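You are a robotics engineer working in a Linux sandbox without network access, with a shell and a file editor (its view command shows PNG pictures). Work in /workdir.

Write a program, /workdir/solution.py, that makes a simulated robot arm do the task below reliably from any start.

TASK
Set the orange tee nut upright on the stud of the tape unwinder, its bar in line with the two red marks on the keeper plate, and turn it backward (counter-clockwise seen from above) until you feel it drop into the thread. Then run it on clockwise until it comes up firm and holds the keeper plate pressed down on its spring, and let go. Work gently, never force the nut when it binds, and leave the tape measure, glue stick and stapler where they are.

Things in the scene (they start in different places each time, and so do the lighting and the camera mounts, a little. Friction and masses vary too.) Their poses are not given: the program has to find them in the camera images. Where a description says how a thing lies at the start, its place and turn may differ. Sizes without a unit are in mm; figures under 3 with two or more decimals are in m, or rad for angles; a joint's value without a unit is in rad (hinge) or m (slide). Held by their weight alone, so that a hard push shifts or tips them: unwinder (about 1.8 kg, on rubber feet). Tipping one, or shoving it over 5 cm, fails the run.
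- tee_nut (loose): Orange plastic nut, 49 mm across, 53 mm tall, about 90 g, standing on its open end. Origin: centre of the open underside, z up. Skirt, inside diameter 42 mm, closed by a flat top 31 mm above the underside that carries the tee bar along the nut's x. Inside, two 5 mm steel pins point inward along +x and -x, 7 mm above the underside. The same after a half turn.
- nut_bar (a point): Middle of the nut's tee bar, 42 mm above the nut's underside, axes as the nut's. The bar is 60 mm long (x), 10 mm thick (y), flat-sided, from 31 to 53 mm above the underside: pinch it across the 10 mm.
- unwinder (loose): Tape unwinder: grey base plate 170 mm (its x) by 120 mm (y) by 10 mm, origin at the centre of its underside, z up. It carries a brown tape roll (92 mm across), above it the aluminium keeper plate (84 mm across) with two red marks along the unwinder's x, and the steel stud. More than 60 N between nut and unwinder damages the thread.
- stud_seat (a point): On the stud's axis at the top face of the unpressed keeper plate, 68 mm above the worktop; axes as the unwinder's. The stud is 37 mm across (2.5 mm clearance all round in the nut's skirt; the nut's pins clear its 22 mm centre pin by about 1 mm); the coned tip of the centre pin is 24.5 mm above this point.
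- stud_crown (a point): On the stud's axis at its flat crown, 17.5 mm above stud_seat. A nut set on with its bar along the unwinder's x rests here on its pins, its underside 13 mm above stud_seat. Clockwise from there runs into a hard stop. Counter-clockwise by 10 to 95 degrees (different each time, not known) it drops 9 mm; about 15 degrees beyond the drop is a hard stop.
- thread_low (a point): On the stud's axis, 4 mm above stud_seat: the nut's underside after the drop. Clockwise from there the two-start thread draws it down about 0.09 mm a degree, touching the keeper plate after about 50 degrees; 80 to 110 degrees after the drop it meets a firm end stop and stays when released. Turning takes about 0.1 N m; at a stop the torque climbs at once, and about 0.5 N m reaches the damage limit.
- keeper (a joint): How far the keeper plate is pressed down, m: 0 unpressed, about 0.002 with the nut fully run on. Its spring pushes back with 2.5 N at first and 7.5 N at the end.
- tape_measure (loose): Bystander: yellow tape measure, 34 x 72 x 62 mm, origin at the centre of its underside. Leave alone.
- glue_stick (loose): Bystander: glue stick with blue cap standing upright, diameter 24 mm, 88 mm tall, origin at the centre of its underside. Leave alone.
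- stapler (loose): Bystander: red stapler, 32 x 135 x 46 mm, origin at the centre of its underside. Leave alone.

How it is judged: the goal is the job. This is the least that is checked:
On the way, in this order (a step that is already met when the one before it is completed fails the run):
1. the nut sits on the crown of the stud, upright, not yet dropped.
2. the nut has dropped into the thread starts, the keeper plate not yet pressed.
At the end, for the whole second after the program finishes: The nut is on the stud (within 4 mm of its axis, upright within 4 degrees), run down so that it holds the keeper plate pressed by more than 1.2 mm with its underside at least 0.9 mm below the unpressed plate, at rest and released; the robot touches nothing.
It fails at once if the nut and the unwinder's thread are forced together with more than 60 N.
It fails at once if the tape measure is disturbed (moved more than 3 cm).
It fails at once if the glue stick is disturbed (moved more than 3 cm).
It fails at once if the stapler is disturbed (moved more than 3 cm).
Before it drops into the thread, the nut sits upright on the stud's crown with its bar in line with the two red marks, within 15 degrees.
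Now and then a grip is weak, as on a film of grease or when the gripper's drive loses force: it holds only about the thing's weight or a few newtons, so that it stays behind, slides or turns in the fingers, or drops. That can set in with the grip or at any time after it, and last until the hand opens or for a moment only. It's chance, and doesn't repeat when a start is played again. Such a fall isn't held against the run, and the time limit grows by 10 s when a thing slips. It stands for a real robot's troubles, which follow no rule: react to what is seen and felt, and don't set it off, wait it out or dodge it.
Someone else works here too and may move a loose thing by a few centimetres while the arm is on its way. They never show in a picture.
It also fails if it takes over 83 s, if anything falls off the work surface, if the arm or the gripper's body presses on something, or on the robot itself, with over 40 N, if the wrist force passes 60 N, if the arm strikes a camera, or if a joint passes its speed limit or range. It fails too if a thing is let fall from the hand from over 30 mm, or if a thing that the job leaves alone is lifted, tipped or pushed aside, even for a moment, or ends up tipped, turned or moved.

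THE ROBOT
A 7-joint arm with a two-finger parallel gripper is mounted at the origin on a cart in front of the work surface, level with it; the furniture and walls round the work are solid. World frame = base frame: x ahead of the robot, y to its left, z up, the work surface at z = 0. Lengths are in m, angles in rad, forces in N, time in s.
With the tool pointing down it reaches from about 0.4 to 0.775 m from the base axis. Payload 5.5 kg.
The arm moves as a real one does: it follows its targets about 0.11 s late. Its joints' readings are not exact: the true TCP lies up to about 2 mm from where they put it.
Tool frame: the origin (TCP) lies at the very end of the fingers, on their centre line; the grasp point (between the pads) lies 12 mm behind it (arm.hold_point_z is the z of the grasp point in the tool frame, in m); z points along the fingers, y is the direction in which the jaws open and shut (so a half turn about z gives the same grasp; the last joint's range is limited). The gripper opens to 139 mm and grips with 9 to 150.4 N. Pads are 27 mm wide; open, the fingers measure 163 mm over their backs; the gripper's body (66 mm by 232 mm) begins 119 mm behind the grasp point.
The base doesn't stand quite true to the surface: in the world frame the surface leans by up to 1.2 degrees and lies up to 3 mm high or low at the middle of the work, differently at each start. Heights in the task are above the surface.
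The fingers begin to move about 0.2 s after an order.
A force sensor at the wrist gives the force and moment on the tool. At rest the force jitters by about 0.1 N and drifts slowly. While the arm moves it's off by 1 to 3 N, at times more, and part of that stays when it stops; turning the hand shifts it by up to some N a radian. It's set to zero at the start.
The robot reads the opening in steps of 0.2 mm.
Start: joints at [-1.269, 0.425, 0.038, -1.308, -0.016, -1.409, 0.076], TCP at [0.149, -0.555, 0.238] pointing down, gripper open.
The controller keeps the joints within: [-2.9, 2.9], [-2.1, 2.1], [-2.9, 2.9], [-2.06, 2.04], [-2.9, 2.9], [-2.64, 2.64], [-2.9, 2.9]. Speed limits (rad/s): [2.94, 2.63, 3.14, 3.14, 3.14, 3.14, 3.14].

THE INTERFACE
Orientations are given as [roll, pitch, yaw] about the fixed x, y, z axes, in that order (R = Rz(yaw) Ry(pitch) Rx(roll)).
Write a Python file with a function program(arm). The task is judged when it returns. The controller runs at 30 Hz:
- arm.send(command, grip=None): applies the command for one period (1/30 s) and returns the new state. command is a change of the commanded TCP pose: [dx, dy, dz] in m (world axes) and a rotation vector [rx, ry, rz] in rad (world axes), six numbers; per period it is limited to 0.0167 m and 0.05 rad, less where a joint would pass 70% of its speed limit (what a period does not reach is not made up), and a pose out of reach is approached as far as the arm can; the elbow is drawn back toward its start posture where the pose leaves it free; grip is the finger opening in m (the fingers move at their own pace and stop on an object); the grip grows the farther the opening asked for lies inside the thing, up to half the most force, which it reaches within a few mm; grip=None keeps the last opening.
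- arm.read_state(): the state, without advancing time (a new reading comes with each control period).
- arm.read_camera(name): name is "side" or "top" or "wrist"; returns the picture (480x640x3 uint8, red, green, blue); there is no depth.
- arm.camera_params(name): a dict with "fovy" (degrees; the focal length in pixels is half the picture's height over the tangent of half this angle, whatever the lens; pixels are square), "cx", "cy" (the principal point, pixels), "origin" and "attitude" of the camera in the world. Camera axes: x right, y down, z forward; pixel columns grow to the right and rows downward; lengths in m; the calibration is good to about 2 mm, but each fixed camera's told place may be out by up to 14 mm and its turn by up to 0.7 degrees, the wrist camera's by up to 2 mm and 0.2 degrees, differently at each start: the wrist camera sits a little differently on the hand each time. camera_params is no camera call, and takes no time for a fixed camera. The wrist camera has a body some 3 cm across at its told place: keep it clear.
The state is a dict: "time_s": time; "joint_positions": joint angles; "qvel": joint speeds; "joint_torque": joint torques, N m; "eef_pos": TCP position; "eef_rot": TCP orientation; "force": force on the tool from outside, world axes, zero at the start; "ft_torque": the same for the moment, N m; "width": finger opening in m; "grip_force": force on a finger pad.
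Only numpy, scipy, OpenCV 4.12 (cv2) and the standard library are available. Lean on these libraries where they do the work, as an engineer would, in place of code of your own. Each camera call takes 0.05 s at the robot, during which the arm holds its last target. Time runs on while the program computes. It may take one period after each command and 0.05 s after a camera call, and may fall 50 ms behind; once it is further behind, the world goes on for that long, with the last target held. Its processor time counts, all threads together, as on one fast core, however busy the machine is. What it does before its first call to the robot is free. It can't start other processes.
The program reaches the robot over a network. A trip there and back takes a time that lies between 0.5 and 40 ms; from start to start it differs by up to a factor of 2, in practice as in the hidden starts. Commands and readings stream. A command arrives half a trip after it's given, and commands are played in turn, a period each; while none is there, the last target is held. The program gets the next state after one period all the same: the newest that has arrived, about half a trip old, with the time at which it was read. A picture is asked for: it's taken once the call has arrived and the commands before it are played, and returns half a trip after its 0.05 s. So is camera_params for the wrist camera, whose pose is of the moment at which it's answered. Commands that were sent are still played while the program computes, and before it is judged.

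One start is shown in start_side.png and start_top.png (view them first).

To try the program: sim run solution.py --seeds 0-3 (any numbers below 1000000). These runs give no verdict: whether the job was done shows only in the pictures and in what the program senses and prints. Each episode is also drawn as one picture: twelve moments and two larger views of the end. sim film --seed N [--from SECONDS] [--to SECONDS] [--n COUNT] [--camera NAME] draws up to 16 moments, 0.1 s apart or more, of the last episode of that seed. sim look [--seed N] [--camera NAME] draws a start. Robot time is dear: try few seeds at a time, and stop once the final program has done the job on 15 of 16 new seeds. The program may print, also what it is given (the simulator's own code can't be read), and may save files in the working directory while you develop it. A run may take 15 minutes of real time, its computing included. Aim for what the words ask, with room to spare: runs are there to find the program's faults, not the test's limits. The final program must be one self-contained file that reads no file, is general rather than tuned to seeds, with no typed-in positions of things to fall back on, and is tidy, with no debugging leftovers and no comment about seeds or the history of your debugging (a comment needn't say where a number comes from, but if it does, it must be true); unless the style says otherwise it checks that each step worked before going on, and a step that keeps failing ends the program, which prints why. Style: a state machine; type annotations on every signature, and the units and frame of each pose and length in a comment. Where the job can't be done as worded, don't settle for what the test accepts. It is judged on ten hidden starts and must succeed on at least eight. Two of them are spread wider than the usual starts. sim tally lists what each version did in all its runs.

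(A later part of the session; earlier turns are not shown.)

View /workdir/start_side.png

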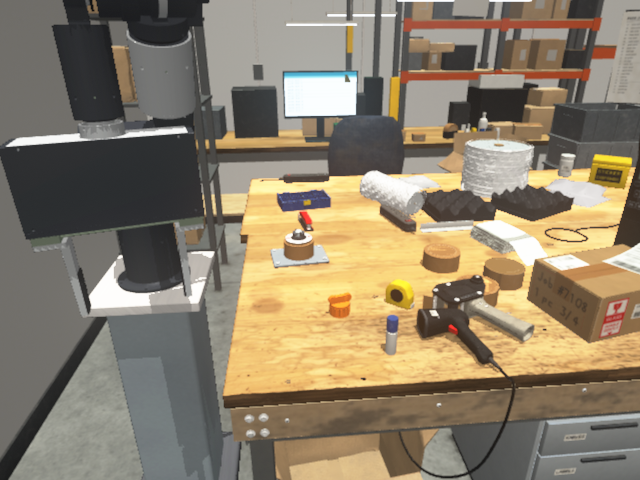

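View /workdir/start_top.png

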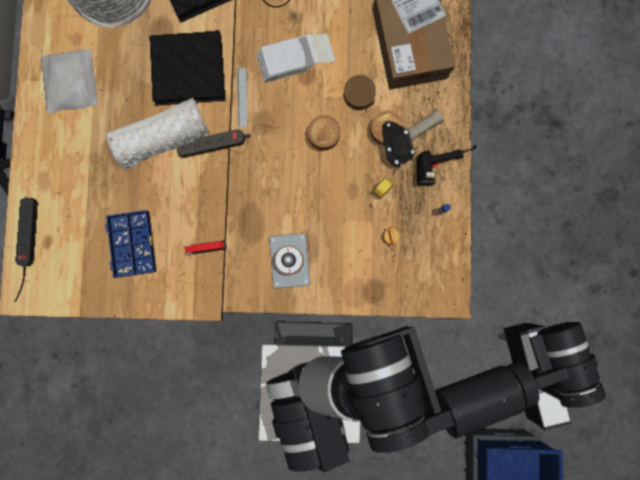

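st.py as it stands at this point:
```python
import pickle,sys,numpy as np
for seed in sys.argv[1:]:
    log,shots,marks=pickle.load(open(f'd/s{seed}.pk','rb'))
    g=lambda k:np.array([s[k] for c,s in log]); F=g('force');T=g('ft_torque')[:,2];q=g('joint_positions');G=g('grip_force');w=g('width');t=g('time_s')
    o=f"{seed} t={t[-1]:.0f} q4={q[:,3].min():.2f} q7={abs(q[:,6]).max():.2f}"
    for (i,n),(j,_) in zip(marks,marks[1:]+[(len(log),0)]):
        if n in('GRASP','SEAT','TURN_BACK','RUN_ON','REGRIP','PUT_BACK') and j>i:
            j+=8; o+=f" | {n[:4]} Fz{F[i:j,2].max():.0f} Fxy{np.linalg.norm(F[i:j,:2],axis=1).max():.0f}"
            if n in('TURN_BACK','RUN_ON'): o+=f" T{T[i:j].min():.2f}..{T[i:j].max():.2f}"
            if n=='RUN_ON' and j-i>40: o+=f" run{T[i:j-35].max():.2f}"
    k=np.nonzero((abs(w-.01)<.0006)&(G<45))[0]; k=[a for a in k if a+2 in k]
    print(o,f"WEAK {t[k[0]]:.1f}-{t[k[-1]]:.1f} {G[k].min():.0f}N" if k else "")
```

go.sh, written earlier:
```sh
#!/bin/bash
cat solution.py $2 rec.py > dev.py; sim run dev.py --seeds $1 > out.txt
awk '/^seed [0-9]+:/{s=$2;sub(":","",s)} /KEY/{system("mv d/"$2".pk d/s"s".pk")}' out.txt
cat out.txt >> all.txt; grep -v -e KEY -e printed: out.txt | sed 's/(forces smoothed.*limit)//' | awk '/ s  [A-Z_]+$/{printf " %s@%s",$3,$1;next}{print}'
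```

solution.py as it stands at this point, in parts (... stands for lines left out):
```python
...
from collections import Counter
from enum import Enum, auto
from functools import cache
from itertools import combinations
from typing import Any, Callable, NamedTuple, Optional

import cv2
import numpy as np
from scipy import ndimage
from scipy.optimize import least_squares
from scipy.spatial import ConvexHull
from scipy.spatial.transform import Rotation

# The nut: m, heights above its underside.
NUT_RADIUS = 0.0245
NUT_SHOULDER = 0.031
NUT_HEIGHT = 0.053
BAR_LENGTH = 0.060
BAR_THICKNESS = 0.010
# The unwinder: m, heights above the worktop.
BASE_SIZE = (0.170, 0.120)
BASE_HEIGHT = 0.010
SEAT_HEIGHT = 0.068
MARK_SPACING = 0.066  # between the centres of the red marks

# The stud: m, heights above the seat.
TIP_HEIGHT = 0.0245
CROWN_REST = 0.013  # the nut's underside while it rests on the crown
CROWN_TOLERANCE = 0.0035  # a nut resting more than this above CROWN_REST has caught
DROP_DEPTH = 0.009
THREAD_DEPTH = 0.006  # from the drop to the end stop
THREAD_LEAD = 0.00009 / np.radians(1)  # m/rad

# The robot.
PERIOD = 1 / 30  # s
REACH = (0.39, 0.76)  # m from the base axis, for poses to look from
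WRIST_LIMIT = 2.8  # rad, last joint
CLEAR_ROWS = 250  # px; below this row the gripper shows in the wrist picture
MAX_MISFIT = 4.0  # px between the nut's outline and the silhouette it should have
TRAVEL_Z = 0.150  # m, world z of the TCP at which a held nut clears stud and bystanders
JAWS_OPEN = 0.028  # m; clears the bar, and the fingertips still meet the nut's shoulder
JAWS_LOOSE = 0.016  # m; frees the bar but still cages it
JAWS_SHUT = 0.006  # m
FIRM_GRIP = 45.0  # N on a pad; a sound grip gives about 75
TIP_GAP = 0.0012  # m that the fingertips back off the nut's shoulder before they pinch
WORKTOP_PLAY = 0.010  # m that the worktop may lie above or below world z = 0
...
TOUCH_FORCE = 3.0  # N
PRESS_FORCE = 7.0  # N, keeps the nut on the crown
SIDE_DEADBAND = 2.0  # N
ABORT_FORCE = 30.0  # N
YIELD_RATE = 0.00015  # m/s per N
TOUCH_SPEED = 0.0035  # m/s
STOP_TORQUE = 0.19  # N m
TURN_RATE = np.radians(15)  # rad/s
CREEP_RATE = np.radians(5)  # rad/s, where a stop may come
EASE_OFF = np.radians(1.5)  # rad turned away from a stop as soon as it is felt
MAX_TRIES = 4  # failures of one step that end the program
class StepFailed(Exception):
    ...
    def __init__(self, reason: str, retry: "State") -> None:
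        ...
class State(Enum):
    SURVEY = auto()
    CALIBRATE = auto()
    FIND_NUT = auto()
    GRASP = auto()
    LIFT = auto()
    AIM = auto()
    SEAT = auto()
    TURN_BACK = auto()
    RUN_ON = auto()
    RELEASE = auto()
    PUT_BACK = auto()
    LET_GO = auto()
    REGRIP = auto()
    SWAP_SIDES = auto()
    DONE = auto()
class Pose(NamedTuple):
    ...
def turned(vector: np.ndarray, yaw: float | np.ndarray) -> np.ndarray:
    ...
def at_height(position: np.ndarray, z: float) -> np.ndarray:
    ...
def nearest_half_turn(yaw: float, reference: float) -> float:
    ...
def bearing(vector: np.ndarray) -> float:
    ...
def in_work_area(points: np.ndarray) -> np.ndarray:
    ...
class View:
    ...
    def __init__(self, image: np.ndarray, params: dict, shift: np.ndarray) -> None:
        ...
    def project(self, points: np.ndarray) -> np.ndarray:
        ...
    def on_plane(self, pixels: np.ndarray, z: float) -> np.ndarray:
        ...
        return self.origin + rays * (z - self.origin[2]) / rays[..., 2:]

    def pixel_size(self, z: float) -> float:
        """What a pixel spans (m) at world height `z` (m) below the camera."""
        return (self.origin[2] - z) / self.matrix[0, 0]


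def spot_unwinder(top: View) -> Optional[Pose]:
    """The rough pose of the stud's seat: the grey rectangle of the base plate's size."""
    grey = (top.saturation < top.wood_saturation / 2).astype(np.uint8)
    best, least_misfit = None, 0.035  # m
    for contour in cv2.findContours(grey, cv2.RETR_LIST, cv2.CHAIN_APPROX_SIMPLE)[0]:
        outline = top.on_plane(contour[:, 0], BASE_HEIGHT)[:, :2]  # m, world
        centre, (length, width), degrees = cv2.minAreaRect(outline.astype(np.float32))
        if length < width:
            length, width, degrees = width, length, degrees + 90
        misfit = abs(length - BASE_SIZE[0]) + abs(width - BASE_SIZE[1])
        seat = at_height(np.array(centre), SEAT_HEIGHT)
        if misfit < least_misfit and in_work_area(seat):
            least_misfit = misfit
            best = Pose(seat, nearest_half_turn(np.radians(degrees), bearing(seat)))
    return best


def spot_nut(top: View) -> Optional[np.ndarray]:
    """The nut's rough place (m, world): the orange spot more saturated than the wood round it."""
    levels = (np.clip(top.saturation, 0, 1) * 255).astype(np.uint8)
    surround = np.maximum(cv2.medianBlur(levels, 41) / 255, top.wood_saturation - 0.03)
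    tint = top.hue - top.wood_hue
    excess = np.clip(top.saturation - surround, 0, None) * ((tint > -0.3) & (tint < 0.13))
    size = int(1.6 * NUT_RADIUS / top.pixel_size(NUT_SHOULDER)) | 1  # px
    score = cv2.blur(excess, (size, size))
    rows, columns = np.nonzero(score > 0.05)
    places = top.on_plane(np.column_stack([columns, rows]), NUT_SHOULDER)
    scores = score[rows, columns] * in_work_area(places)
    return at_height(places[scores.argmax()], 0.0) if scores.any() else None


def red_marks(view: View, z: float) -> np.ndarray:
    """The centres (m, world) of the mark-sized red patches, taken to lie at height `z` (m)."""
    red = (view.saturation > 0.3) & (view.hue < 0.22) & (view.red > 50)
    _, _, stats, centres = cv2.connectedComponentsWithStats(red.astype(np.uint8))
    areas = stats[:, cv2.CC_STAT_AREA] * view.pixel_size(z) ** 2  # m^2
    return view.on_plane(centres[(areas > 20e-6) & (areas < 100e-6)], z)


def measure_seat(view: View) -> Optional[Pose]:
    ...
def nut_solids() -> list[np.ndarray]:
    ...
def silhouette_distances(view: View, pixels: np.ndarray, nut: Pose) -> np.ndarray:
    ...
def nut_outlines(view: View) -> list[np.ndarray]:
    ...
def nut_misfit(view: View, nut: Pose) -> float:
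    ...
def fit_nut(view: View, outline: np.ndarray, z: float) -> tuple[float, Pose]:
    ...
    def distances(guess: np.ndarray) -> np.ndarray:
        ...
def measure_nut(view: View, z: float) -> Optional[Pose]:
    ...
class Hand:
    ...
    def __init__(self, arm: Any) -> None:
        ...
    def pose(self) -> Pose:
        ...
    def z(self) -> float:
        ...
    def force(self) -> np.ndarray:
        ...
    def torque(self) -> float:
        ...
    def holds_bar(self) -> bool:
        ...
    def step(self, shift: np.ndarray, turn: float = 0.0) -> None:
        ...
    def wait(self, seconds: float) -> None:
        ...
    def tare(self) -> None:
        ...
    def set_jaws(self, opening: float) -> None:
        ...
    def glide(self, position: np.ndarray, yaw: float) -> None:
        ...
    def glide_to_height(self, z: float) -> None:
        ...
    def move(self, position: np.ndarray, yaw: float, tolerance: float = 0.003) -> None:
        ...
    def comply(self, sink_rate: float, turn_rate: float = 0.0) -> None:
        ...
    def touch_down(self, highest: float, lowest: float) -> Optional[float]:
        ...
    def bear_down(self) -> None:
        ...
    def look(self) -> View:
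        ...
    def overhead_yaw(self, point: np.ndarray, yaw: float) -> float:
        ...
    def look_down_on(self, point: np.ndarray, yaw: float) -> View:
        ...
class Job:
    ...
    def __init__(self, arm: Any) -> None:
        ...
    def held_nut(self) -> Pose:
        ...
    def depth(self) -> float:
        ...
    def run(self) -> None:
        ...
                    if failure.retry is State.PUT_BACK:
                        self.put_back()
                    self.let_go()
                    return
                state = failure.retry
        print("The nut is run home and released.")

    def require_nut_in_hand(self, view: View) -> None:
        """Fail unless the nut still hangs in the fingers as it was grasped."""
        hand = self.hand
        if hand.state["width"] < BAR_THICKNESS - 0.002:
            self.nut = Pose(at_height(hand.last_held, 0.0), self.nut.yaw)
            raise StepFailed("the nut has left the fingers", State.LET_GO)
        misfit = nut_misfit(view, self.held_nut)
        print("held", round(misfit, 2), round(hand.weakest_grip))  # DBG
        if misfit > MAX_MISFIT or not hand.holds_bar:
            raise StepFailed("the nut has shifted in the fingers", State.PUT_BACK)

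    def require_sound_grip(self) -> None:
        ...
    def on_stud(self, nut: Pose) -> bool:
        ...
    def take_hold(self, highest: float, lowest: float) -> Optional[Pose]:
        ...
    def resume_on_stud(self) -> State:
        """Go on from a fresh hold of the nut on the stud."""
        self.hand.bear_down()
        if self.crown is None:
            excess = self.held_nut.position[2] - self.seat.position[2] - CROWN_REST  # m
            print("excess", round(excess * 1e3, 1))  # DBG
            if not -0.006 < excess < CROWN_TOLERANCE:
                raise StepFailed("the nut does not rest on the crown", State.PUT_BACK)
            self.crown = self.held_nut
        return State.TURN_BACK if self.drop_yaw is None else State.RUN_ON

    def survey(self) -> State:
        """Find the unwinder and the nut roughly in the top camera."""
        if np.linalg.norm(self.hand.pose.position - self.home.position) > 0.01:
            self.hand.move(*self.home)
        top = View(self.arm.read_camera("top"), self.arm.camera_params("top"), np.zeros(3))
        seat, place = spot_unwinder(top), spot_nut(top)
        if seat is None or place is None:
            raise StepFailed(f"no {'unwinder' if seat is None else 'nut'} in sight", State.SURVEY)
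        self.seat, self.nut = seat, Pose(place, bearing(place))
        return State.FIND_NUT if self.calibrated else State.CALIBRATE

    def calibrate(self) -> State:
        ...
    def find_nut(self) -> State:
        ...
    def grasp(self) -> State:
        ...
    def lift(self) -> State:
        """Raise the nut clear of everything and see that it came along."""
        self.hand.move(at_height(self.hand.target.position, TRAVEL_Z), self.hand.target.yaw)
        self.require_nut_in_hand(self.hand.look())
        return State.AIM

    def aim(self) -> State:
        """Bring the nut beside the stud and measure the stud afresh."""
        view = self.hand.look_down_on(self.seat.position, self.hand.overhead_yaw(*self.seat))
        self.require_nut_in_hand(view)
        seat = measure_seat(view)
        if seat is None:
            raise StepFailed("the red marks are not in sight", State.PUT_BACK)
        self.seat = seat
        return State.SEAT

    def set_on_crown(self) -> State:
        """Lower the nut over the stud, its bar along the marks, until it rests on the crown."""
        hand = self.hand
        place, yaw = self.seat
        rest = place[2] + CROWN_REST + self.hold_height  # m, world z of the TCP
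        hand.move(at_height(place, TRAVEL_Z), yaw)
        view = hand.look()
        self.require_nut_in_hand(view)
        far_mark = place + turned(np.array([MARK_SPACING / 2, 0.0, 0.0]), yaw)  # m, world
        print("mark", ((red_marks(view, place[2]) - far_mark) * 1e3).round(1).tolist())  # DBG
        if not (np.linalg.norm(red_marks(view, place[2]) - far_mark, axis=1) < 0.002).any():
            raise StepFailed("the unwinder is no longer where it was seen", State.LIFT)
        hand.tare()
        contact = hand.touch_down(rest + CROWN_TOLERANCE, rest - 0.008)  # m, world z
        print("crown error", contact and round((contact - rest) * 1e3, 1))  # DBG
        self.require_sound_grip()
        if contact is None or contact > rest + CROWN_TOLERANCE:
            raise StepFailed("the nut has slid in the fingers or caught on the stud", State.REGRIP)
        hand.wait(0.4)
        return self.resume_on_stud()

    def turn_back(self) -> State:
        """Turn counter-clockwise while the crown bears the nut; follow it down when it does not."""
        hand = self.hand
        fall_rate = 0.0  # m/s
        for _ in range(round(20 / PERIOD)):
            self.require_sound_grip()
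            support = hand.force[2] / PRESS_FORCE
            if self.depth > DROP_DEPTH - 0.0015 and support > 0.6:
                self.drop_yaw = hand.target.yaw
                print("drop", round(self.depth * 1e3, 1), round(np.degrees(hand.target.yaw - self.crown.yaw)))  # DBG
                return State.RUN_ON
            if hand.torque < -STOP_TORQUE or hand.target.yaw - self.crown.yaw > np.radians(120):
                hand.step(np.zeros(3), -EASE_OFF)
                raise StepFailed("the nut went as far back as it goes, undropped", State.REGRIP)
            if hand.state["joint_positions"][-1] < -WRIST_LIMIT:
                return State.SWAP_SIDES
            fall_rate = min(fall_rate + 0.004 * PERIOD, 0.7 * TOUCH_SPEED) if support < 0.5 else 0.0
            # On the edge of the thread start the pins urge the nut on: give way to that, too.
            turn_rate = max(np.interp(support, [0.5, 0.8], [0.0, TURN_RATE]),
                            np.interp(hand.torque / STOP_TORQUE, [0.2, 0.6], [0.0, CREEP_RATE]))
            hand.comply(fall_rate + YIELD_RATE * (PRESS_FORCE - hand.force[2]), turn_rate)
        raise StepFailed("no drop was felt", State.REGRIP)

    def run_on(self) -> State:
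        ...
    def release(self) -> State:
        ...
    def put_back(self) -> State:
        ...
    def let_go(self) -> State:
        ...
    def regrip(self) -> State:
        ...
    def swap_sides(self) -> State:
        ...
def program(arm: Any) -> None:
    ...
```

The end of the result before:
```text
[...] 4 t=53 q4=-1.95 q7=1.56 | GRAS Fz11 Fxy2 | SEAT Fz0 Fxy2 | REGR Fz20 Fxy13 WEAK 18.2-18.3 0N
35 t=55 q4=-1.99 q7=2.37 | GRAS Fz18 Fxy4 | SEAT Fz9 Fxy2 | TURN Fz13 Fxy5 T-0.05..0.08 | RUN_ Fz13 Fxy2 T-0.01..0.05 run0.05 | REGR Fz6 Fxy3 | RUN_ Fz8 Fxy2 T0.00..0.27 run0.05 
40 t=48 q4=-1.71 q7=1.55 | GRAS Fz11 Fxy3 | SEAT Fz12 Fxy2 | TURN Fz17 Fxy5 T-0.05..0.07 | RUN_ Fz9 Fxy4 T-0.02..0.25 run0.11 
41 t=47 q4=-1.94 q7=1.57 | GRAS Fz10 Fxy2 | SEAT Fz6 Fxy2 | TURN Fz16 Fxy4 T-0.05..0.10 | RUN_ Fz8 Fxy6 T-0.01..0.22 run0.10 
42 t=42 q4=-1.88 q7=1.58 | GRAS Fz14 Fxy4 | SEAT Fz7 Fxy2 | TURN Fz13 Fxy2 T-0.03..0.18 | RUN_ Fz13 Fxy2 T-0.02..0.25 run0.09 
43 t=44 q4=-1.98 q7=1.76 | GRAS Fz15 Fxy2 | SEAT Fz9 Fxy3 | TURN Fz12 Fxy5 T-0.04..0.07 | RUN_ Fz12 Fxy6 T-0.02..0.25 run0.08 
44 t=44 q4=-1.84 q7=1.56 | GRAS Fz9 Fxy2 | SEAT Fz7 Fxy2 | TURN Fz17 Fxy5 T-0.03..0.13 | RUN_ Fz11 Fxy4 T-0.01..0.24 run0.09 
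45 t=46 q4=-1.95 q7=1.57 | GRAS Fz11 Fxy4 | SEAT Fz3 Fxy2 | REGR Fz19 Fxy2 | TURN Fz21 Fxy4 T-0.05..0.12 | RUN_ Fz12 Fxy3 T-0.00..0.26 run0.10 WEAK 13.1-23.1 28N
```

```bash
cd /workdir; for s in $(seq 100 199); do f=$(sim look --seed $s --camera top | cut -d' ' -f2); mv $f top/$s.png; done; cp solution.py old.py
cat ed.py - > e4.py <<'E'
span("def spot_unwinder","def spot_nut",'''def spot_unwinder(top: View) -> Optional[np.ndarray]:
    """The seat's rough place (m, world): the middle of a grey, plate-sized rectangle amid wood."""
    grey = ((top.saturation < top.wood_saturation / 2) & (top.saturation > -0.4)).astype(np.float32)
    size = np.divide(BASE_SIZE, top.pixel_size(BASE_HEIGHT))  # px
    half = int(size[0])  # px, half the filter's side
    score = np.zeros_like(grey)
    for degrees in range(0, 180, 15):
        plate, wider = np.zeros((2, 2 * half + 1, 2 * half + 1), np.float32)
        for mask, scale in ((plate, 1.0), (wider, 1.4)):
            corners = cv2.boxPoints(((half, half), tuple(scale * size), degrees))
            cv2.fillConvexPoly(mask, np.rint(corners).astype(np.int32), 1.0)
        border = wider - plate
        score = np.maximum(score, cv2.filter2D(grey, -1, plate / plate.sum() - border / border.sum()))
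    place = best_place(top, score, 0.55, BASE_HEIGHT)
    return None if place is None else at_height(place, SEAT_HEIGHT)


''')
rep("def spot_unwinder",'''def best_place(top: View, score: np.ndarray, least: float, z: float) -> Optional[np.ndarray]:
    """The work area's point (m, world) at height `z` whose pixel scores best, if above `least`."""
    rows, columns = np.nonzero(score > least)
    places = top.on_plane(np.column_stack([columns, rows]), z)
    scores = score[rows, columns] * in_work_area(places)
    return places[scores.argmax()] if scores.any() else None


def spot_unwinder''')
span("    score = cv2.blur(excess","def red_marks",'''    place = best_place(top, cv2.blur(excess, (size, size)), 0.05, NUT_SHOULDER)
    return None if place is None else at_height(place, 0.0)


''')
rep("self.seat, self.nut = seat, Pose(","self.seat, self.nut = Pose(seat, bearing(seat)), Pose(")
span("    def require_nut_in_hand","        misfit = nut_misfit(view, self.held",'''    def require_nut_in_hand(self) -> None:
        """Fail if the jaws have closed on nothing."""
        if self.hand.state["width"] < BAR_THICKNESS - 0.002:
            self.nut = Pose(at_height(self.hand.last_held, 0.0), self.hand.target.yaw)
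            raise StepFailed("the nut has left the fingers", State.LET_GO)

    def require_nut_unmoved(self, view: View) -> None:
        """Fail unless the nut is seen to hang in the fingers as it was grasped."""
        hand = self.hand
        self.require_nut_in_hand()
''')
s=s.replace("require_nut_in_hand(view)","require_nut_unmoved(view)").replace("require_nut_in_hand(self.hand.look())","require_nut_unmoved(self.hand.look())")
rep("""        self.require_sound_grip()
        if contact""","""        self.require_nut_in_hand()
        self.require_sound_grip()
        if contact""")
rep("if not -0.006 < excess < CROWN_TOLERANCE:","if not -2 * CROWN_TOLERANCE < excess < 1.4 * CROWN_TOLERANCE:")
rep("# a nut resting more than this above CROWN_REST has caught","# a nut resting more than this above CROWN_REST may have caught")
rep("TIP_HEIGHT = 0.0245\n","")
rep("from scipy import ndimage\n","")
save()
E
python3 e4.py; python3 - <<'E'
import solution as S, old, glob, cv2, numpy as np, time
P={'fovy': 45.15, 'cx': 322.3, 'cy': 230.2, 'origin':[0.4085491 , 0.00359818, 1.87226361], 'attitude':[-3.10408383e+00,  1.04714380e-03, -1.58983948e+00]}
bp=S.best_place; L=[]
def spy(top,score,least,z):
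    p=bp(top,score,least,z); r,c=np.nonzero(score>least/5); q=top.on_plane(np.c_[c,r],z); sc=score[r,c]*S.in_work_area(q)
    L.append((sc.max(),(sc*(np.linalg.norm(q-p,axis=1)>(.12 if least>.1 else .05))).max())); return p
S.best_place=spy; T=[];U=[]
for f in sorted(glob.glob('top/*.png')):
    im=cv2.imread(f); v=S.View(im[...,::-1],P,np.zeros(3)); u=S.spot_unwinder(v); n=S.spot_nut(v); o=old.spot_unwinder(v)
    if o is None or np.linalg.norm(o.position-u)>.01: print(f,u,o)
    x,y=v.project(n+[0,0,.03]).astype(int); T.append(cv2.resize(im[y-20:y+20,x-20:x+20],None,fx=2,fy=2)); U.append([*u[:2],*n[:2],np.hypot(*n[:2])])
L=np.array(L); print(L[::2,0].min(),L[::2,1].max(),L[1::2,0].min(),L[1::2,1].max(),(L[1::2,0]/L[1::2,1]).min(),np.min(U,0),np.max(U,0))
S.best_place=bp;t=time.process_time();S.spot_unwinder(v);print(time.process_time()-t)
cv2.imwrite('m.png',np.vstack([np.hstack(T[k:k+20]) for k in range(0,140,20)]))
E
cat > x.py <<'E'

# test rig: start 14 degrees nearer the thread start, as with the smallest backward turn
_td=Hand.touch_down
def td(self,h,l):
    if self.opening==JAWS_SHUT: self.move(self.target.position,self.target.yaw+np.radians(14))
    return _td(self,h,l)
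Hand.touch_down=td
E
./go.sh 42 x.py; python3 st.py 42
```

View /workdir/m.png

```bash
cd /workdir; grep -v '# DBG' solution.py | sed -n '1,125p;400,720p'; awk 'length>100{print FILENAME": "FNR}' <(grep -v '# DBG' solution.py)
```

```text
0.7803580164909363 0.6692469120025635 0.08034326403084868 0.05868008769669139 1.6045294936350525 [ 0.37202458 -0.04865683  0.28166524 -0.33492202  0.36774081] [ 0.65233374  0.22921815  0.623547   -0.04239358  0.68196373]
0.4100503049999986

seed 42: ran (43.23 s, 0.36 s of it while the program computed)
  peaks : {'wrist_N': 13.39, 'joint_speed': 0.5}
 SURVEY@0.0 CALIBRATE@0.0 [shift [-0.5 -1.7]] FIND_NUT@6.0 [nut fit [0.98, 1.39]] GRASP@7.9 [pre 0.51] [shoulder 31.9 33.4 75] LIFT@14.2 [held 0.66 75] AIM@15.4 [held 2.08 75] SEAT@17.5 [held 0.95 75] [mark [[0.4, -0.6, 0.0]]] [crown error -0.3] [excess -0.4] TURN_BACK@25.5 [drop 8.9 13] RUN_ON@30.1 [end 14.7 91] RELEASE@39.3 [nut fit [20.26, 21.35, 2.03, 24.54, 1.54]] [final [-0.4 -1.   0. ]] [The nut is run home and released.]1 run
42 t=42 q4=-1.88 q7=1.57 | GRAS Fz14 Fxy4 | SEAT Fz7 Fxy2 | TURN Fz12 Fxy2 T-0.02..0.14 | RUN_ Fz13 Fxy2 T-0.01..0.25 run0.10
```

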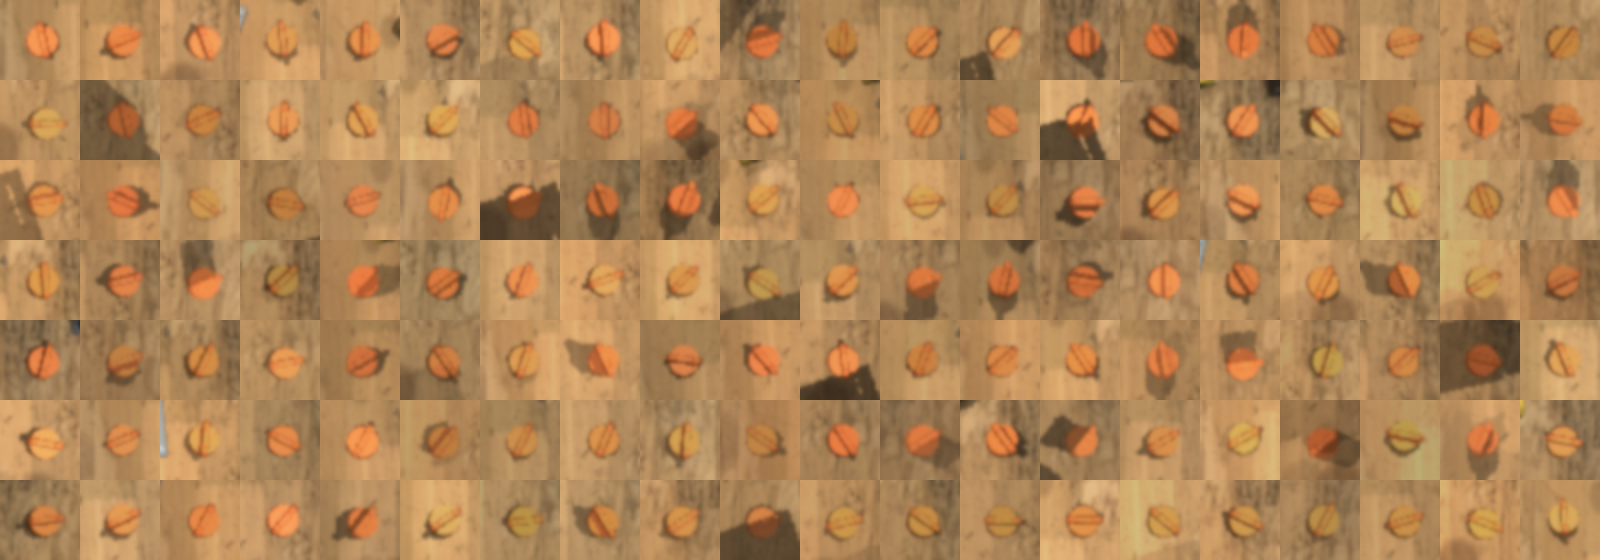

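```text
"""Set the tee nut on the unwinder's stud, back it into the thread and run it home.

Units are m, rad, s, N and N m unless a comment says otherwise.
World frame: the robot's base, z up. Tool frame: origin at the TCP, z along the fingers,
y along the jaws' travel. The tool always points down, so a hand pose is a world position
and a yaw: the angle of tool x about world z, counter-clockwise seen from above.
"""
from collections import Counter
from enum import Enum, auto
from functools import cache
from itertools import combinations
from typing import Any, Callable, NamedTuple, Optional

import cv2
import numpy as np
from scipy.optimize import least_squares
from scipy.spatial import ConvexHull
from scipy.spatial.transform import Rotation

# The nut: m, heights above its underside.
NUT_RADIUS = 0.0245
NUT_SHOULDER = 0.031
NUT_HEIGHT = 0.053
BAR_LENGTH = 0.060
BAR_THICKNESS = 0.010

# The unwinder: m, heights above the worktop.
BASE_SIZE = (0.170, 0.120)
BASE_HEIGHT = 0.010
SEAT_HEIGHT = 0.068
MARK_SPACING = 0.066  # between the centres of the red marks

# The stud: m, heights above the seat.
CROWN_REST = 0.013  # the nut's underside while it rests on the crown
CROWN_TOLERANCE = 0.0035  # a nut resting more than this above CROWN_REST may have caught
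DROP_DEPTH = 0.009
THREAD_DEPTH = 0.006  # from the drop to the end stop
THREAD_LEAD = 0.00009 / np.radians(1)  # m/rad

# The robot.
PERIOD = 1 / 30  # s
REACH = (0.39, 0.76)  # m from the base axis, for poses to look from
WRIST_LIMIT = 2.8  # rad, last joint
CLEAR_ROWS = 250  # px; below this row the gripper shows in the wrist picture
MAX_MISFIT = 4.0  # px between the nut's outline and the silhouette it should have
TRAVEL_Z = 0.150  # m, world z of the TCP at which a held nut clears stud and bystanders
JAWS_OPEN = 0.028  # m; clears the bar, and the fingertips still meet the nut's shoulder
JAWS_LOOSE = 0.016  # m; frees the bar but still cages it
JAWS_SHUT = 0.006  # m
FIRM_GRIP = 45.0  # N on a pad; a sound grip gives about 75
TIP_GAP = 0.0012  # m that the fingertips back off the nut's shoulder before they pinch
WORKTOP_PLAY = 0.010  # m that the worktop may lie above or below world z = 0

# Contact.
TOUCH_FORCE = 3.0  # N
PRESS_FORCE = 7.0  # N, keeps the nut on the crown
SIDE_DEADBAND = 2.0  # N
ABORT_FORCE = 30.0  # N
YIELD_RATE = 0.00015  # m/s per N
TOUCH_SPEED = 0.0035  # m/s
STOP_TORQUE = 0.19  # N m
TURN_RATE = np.radians(15)  # rad/s
CREEP_RATE = np.radians(5)  # rad/s, where a stop may come
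EASE_OFF = np.radians(1.5)  # rad turned away from a stop as soon as it is felt

MAX_TRIES = 4  # failures of one step that end the program


class StepFailed(Exception):
    """A step did not work; `retry` is the state from which to try again."""

    def __init__(self, reason: str, retry: "State") -> None:
        super().__init__(reason)
        self.retry = retry


class State(Enum):
    SURVEY = auto()
    CALIBRATE = auto()
    FIND_NUT = auto()
    GRASP = auto()
    LIFT = auto()
    AIM = auto()
    SEAT = auto()
    TURN_BACK = auto()
    RUN_ON = auto()
    RELEASE = auto()
    PUT_BACK = auto()
    LET_GO = auto()
    REGRIP = auto()
    SWAP_SIDES = auto()
    DONE = auto()


class Pose(NamedTuple):
    position: np.ndarray  # m, world
    yaw: float  # rad, about world z


def turned(vector: np.ndarray, yaw: float | np.ndarray) -> np.ndarray:
    """The vector(s) turned about z by `yaw` (rad; one angle or a column of them)."""
    return Rotation.from_euler("z", yaw).apply(vector)


def at_height(position: np.ndarray, z: float) -> np.ndarray:
    """The point above or below `position` at height `z` (all m, world)."""
    return np.array([position[0], position[1], z])


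def nearest_half_turn(yaw: float, reference: float) -> float:
    """`yaw` plus the number of half turns that brings it nearest `reference` (rad)."""
    return reference + (yaw - reference + np.pi / 2) % np.pi - np.pi / 2


def bearing(vector: np.ndarray) -> float:
    """The direction (rad, about world z) of a world vector."""
    return float(np.arctan2(vector[1], vector[0]))


def in_work_area(points: np.ndarray) -> np.ndarray:
    """Whether the points (m, world) lie ahead of the robot and about within its reach."""
    radius = np.hypot(points[..., 0], points[..., 1])
    return (points[..., 0] > 0.2) & (radius > 0.33) & (radius < 0.82)


        """Ease down until most of the pressing force is borne."""
        for _ in range(round(3 / PERIOD)):
            if self.force[2] > 0.6 * PRESS_FORCE:
                return
            self.comply(YIELD_RATE * (PRESS_FORCE - self.force[2]))

    def look(self) -> View:
        """A picture from the wrist camera; the hand must be at rest."""
        return View(self.arm.read_camera("wrist"), self.arm.camera_params("wrist"),
                    turned(self.camera_shift, self.target.yaw))

    def overhead_yaw(self, point: np.ndarray, yaw: float) -> float:
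        """The yaw nearest `yaw` (rad) at which the camera can be over `point` (m, world)."""
        yaws = bearing(point) + np.radians(np.arange(-120, 121))
        radii = np.linalg.norm((point - turned(self.camera_mount, yaws[:, None]))[:, :2], axis=1)
        overreach = np.abs(radii - np.clip(radii, *REACH))  # m
        return float(yaws[np.lexsort([np.abs(yaws - yaw), np.maximum(overreach, 0.015)])[0]])

    def look_down_on(self, point: np.ndarray, yaw: float) -> View:
        """A picture at `yaw` (rad) from as straight above `point` (m, world) as reach allows."""
        place = point - turned(self.camera_mount, yaw)  # m, world
        radius = np.hypot(*place[:2])  # m
        self.move(at_height(place * np.clip(radius, *REACH) / radius, TRAVEL_Z), yaw, 0.001)
        return self.look()


# ---------------------------------------------------------------------------- the job


class Job:
    """The state machine: each state's method returns the next state or raises StepFailed."""

    def __init__(self, arm: Any) -> None:
        self.arm = arm
        self.hand = Hand(arm)
        self.home = self.hand.pose  # here the arm hides nothing from the top camera
        self.calibrated = False
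        self.seat: Optional[Pose] = None  # the stud's seat, yaw along the red marks
        self.nut: Optional[Pose] = None  # the nut's underside where last seen, yaw along its bar
        self.parking: Optional[Pose] = None  # the same, where it was last lifted from
        self.hold_height = NUT_SHOULDER  # m, the TCP above the held nut's underside
        self.crown: Optional[Pose] = None  # the held nut as it came to rest on the crown
        self.drop_yaw: Optional[float] = None  # rad, the hand's yaw when the nut dropped

    @property
    def held_nut(self) -> Pose:
        """Where the nut's underside is, if it has not moved in the fingers."""
        return Pose(self.hand.pose.position - [0.0, 0.0, self.hold_height], self.hand.target.yaw)

    @property
    def depth(self) -> float:
        """How far (m) the held nut is below its rest on the crown."""
        return float(self.crown.position[2] - self.held_nut.position[2])

    def run(self) -> None:
        steps: dict[State, Callable[[], State]] = {
            State.SURVEY: self.survey, State.CALIBRATE: self.calibrate,
            State.FIND_NUT: self.find_nut, State.GRASP: self.grasp, State.LIFT: self.lift,
            State.AIM: self.aim, State.SEAT: self.set_on_crown, State.TURN_BACK: self.turn_back,
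            State.RUN_ON: self.run_on, State.RELEASE: self.release,
            State.PUT_BACK: self.put_back, State.LET_GO: self.let_go, State.REGRIP: self.regrip,
            State.SWAP_SIDES: self.swap_sides,
        }
        failures: Counter[State] = Counter()
        state = State.SURVEY
        while state is not State.DONE:
            print(f"{self.hand.state['time_s']:5.1f} s  {state.name}")
            try:
                state = steps[state]()
            except StepFailed as failure:
                failures[state] += 1
                print(f"{state.name} failed: {failure}")
                if failures[state] == MAX_TRIES:
                    print(f"Giving up: {state.name} failed {MAX_TRIES} times.")
                    if failure.retry is State.PUT_BACK:
                        self.put_back()
                    self.let_go()
                    return
                state = failure.retry
        print("The nut is run home and released.")

    def require_nut_in_hand(self) -> None:
        """Fail if the jaws have closed on nothing."""
        if self.hand.state["width"] < BAR_THICKNESS - 0.002:
            self.nut = Pose(at_height(self.hand.last_held, 0.0), self.hand.target.yaw)
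            raise StepFailed("the nut has left the fingers", State.LET_GO)

    def require_nut_unmoved(self, view: View) -> None:
        """Fail unless the nut is seen to hang in the fingers as it was grasped."""
        hand = self.hand
        self.require_nut_in_hand()
        misfit = nut_misfit(view, self.held_nut)
        if misfit > MAX_MISFIT or not hand.holds_bar:
            raise StepFailed("the nut has shifted in the fingers", State.PUT_BACK)

    def require_sound_grip(self) -> None:
        """Fail unless the nut on the stud can be turned on with the present grip."""
        if not self.hand.holds_bar or self.hand.weakest_grip < FIRM_GRIP:
            raise StepFailed("the grip on the bar has given way", State.REGRIP)
        if np.linalg.norm(self.hand.force) > ABORT_FORCE:
            raise StepFailed("the nut pushes back too hard", State.REGRIP)

    def on_stud(self, nut: Pose) -> bool:
        """Whether a nut at this pose is on the stud's axis."""
        return bool(np.linalg.norm((nut.position - self.seat.position)[:2]) < 0.004)

    def take_hold(self, highest: float, lowest: float) -> Optional[Pose]:
        """Feel for the nut's shoulder between two heights (m, world z) and pinch the bar above it.

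        Returns the nut's pose, or None if the bar is not in the fingers.
        """
        hand = self.hand
        hand.tare()
        shoulder = hand.touch_down(highest, lowest)  # m, world z
        if shoulder is None:
            return None
        hand.step(np.array([0.0, 0.0, TIP_GAP]))
        hand.wait(0.2)
        hand.set_jaws(JAWS_SHUT)
        if hand.weakest_grip < FIRM_GRIP:
            hand.set_jaws(JAWS_LOOSE)
            hand.set_jaws(JAWS_SHUT)
        self.hold_height = NUT_SHOULDER + hand.z - shoulder
        return self.held_nut if hand.holds_bar else None

    def resume_on_stud(self) -> State:
        """Go on from a fresh hold of the nut on the stud."""
        self.hand.bear_down()
        if self.crown is None:
            excess = self.held_nut.position[2] - self.seat.position[2] - CROWN_REST  # m
            if not -2 * CROWN_TOLERANCE < excess < 1.4 * CROWN_TOLERANCE:
                raise StepFailed("the nut does not rest on the crown", State.PUT_BACK)
            self.crown = self.held_nut
        return State.TURN_BACK if self.drop_yaw is None else State.RUN_ON

    def survey(self) -> State:
        """Find the unwinder and the nut roughly in the top camera."""
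        if np.linalg.norm(self.hand.pose.position - self.home.position) > 0.01:
            self.hand.move(*self.home)
        top = View(self.arm.read_camera("top"), self.arm.camera_params("top"), np.zeros(3))
        seat, place = spot_unwinder(top), spot_nut(top)
        if seat is None or place is None:
            raise StepFailed(f"no {'unwinder' if seat is None else 'nut'} in sight", State.SURVEY)
        self.seat, self.nut = Pose(seat, bearing(seat)), Pose(place, bearing(place))
        return State.FIND_NUT if self.calibrated else State.CALIBRATE

    def calibrate(self) -> State:
        """Find the wrist camera's mounting error: it turns with the hand, the stud does not."""
        yaws = bearing(self.seat.position) + np.radians([-75, 15])
        places = []  # m, world
        for yaw in yaws:
            seat = measure_seat(self.hand.look_down_on(self.seat.position, yaw))
            if seat is None:
                raise StepFailed("the red marks are not in sight", State.SURVEY)
            self.seat = seat
            places.append(seat.position[:2])
        first, second = Rotation.from_euler("z", yaws[:, None]).as_matrix()[:, :2, :2]
        shift = np.linalg.solve(first - second, places[1] - places[0])  # m, world axes at yaw 0
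        if np.linalg.norm(shift) > 0.005:
            raise StepFailed("the unwinder moved between two looks", State.CALIBRATE)
        self.hand.camera_shift[:2] = shift
        self.calibrated = True
        return State.FIND_NUT

    def find_nut(self) -> State:
        """Measure the nut from above; after a fall it may stand on the base plate or the stud."""
        hand, seat = self.hand, self.seat
        for _ in range(3):
            view = hand.look_down_on(self.nut.position, hand.overhead_yaw(*self.nut))
            nut = measure_nut(view, 0.0) or measure_nut(view, seat.position[2] + CROWN_REST)
            if nut is None:
                raise StepFailed("no upright nut under the wrist camera", State.SURVEY)
            place = nut.position  # m, world
            offset = turned(place - seat.position, -seat.yaw)[:2]  # m, unwinder frame
            if (np.abs(offset) < np.divide(BASE_SIZE, 2)).all():
                place[2] = max(place[2], seat.position[2] - SEAT_HEIGHT + BASE_HEIGHT)
            off_centre = np.linalg.norm((place - self.nut.position)[:2])  # m
            self.nut = Pose(place, nearest_half_turn(nut.yaw, (seat.yaw + bearing(place)) / 2))
            if off_centre < 0.025:
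                return State.GRASP
        raise StepFailed("the nut does not stay in one place", State.SURVEY)

    def grasp(self) -> State:
        """See that the nut is still in place, straddle its bar and take hold."""
        hand = self.hand
        place, yaw = self.nut
        shoulder = place[2] + NUT_SHOULDER  # m, world z
        hover = place[2] + NUT_HEIGHT + 2 * WORKTOP_PLAY  # m, world z
        hand.glide(at_height(place, max(TRAVEL_Z - NUT_SHOULDER, hover)), yaw)
        hand.move(at_height(place, hover), yaw)
        misfit = nut_misfit(hand.look(), self.nut)
        if misfit > 1.5 * MAX_MISFIT:
            raise StepFailed("the nut is no longer where it was seen", State.LET_GO)
        hand.move(at_height(place, shoulder + WORKTOP_PLAY + 0.002), yaw)
        nut = self.take_hold(shoulder + 0.6 * WORKTOP_PLAY, shoulder - 1.5 * WORKTOP_PLAY)
        if nut is None:
            raise StepFailed("the jaws did not close on the bar", State.LET_GO)
        if self.on_stud(nut):
            return self.resume_on_stud()
        self.parking = nut
        return State.LIFT

    def lift(self) -> State:
        """Raise the nut clear of everything and see that it came along."""
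        self.hand.move(at_height(self.hand.target.position, TRAVEL_Z), self.hand.target.yaw)
        self.require_nut_unmoved(self.hand.look())
        return State.AIM

    def aim(self) -> State:
        """Bring the nut beside the stud and measure the stud afresh."""
        view = self.hand.look_down_on(self.seat.position, self.hand.overhead_yaw(*self.seat))
        self.require_nut_unmoved(view)
        seat = measure_seat(view)
        if seat is None:
            raise StepFailed("the red marks are not in sight", State.PUT_BACK)
        self.seat = seat
        return State.SEAT

    def set_on_crown(self) -> State:
        """Lower the nut over the stud, its bar along the marks, until it rests on the crown."""
        hand = self.hand
        place, yaw = self.seat
        rest = place[2] + CROWN_REST + self.hold_height  # m, world z of the TCP
        hand.move(at_height(place, TRAVEL_Z), yaw)
        view = hand.look()
        self.require_nut_unmoved(view)
        far_mark = place + turned(np.array([MARK_SPACING / 2, 0.0, 0.0]), yaw)  # m, world
        if not (np.linalg.norm(red_marks(view, place[2]) - far_mark, axis=1) < 0.002).any():
            raise StepFailed("the unwinder is no longer where it was seen", State.LIFT)
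        hand.tare()
        contact = hand.touch_down(rest + CROWN_TOLERANCE, rest - 0.008)  # m, world z
        self.require_nut_in_hand()
        self.require_sound_grip()
        if contact is None or contact > rest + CROWN_TOLERANCE:
            raise StepFailed("the nut has slid in the fingers or caught on the stud", State.REGRIP)
        hand.wait(0.4)
        return self.resume_on_stud()

    def turn_back(self) -> State:
        """Turn counter-clockwise while the crown bears the nut; follow it down when it does not."""
        hand = self.hand
        fall_rate = 0.0  # m/s
        for _ in range(round(20 / PERIOD)):
            self.require_sound_grip()
            support = hand.force[2] / PRESS_FORCE
            if self.depth > DROP_DEPTH - 0.0015 and support > 0.6:
                self.drop_yaw = hand.target.yaw
                return State.RUN_ON
            if hand.torque < -STOP_TORQUE or hand.target.yaw - self.crown.yaw > np.radians(120):
                hand.step(np.zeros(3), -EASE_OFF)
                raise StepFailed("the nut went as far back as it goes, undropped", State.REGRIP)
            if hand.state["joint_positions"][-1] < -WRIST_LIMIT:
                return State.SWAP_SIDES
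            fall_rate = min(fall_rate + 0.004 * PERIOD, 0.7 * TOUCH_SPEED) if support < 0.5 else 0.0
            # On the edge of the thread start the pins urge the nut on: give way to that, too.
            turn_rate = max(np.interp(support, [0.5, 0.8], [0.0, TURN_RATE]),
                            np.interp(hand.torque / STOP_TORQUE, [0.2, 0.6], [0.0, CREEP_RATE]))
            hand.comply(fall_rate + YIELD_RATE * (PRESS_FORCE - hand.force[2]), turn_rate)
        raise StepFailed("no drop was felt", State.REGRIP)

    def run_on(self) -> State:
        """Turn clockwise, following the thread down, until the torque climbs."""
        hand = self.hand
        ramp = THREAD_DEPTH / THREAD_LEAD  # rad over which the thread draws the nut down
        while hand.torque < STOP_TORQUE:
            self.require_sound_grip()
            angle = self.drop_yaw - hand.target.yaw  # rad since the drop
            if angle > np.radians(135):
                raise StepFailed("the nut does not come up firm", State.REGRIP)
            if hand.state["joint_positions"][-1] > WRIST_LIMIT:
                return State.SWAP_SIDES
            sink_rate = YIELD_RATE * (TOUCH_FORCE - hand.force[2])  # m/s
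            if angle < ramp:
                rate = np.interp(hand.torque / STOP_TORQUE, [0.4, 0.8], [TURN_RATE, CREEP_RATE])
                hand.comply(sink_rate + THREAD_LEAD * rate, -rate)
            else:
                hand.comply(sink_rate, -CREEP_RATE)
        hand.step(np.zeros(3), EASE_OFF)
        if self.drop_yaw - hand.target.yaw < ramp or self.depth < DROP_DEPTH + THREAD_DEPTH - 0.0012:
            raise StepFailed("the nut binds before it is home", State.REGRIP)
        return State.RELEASE

    def release(self) -> State:
        """Let go, rise clear and see that the nut stands on the stud."""
        self.let_go()
        place = self.seat.position
        nut = measure_nut(self.hand.look_down_on(place, self.hand.target.yaw), place[2])
        if nut is None or not self.on_stud(nut):
            raise StepFailed("the nut is not seen upright on the stud", State.RELEASE)
        return State.DONE

    def put_back(self) -> State:
        """Stand a badly held nut on the worktop where it came from."""
        hand = self.hand
        place, yaw = self.parking
        rest = place[2] + self.hold_height  # m, world z of the TCP at the grasp
        hand.glide_to_height(TRAVEL_Z + 0.01)
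        hand.glide(at_height(place, TRAVEL_Z + 0.01), yaw)
        hand.move(at_height(place, place[2] + NUT_HEIGHT + 0.005), yaw)
        hand.tare()
        hand.touch_down(rest + 0.002, rest - 0.002)
        self.nut = self.parking
        return State.LET_GO

    def let_go(self) -> State:
        """Open the jaws and rise clear."""
        self.hand.set_jaws(JAWS_OPEN)
        self.hand.glide_to_height(TRAVEL_Z)
        return State.FIND_NUT

    def regrip(self) -> State:
        """Let the nut settle on the stud between loose jaws and take a fresh hold."""
        hand = self.hand
        hand.set_jaws(JAWS_LOOSE)
        hand.move(at_height(hand.target.position, hand.z + 2 * TIP_GAP), hand.target.yaw)
        level = self.seat.position[2] + NUT_SHOULDER  # m, world z of a run-on nut's shoulder
        if self.take_hold(level + CROWN_REST + CROWN_TOLERANCE, level - 0.008) is None:
            self.nut = self.seat
            raise StepFailed("the jaws did not close on the bar", State.LET_GO)
        return self.resume_on_stud()

/dev/fd/63: 182
/dev/fd/63: 271
/dev/fd/63: 678
```

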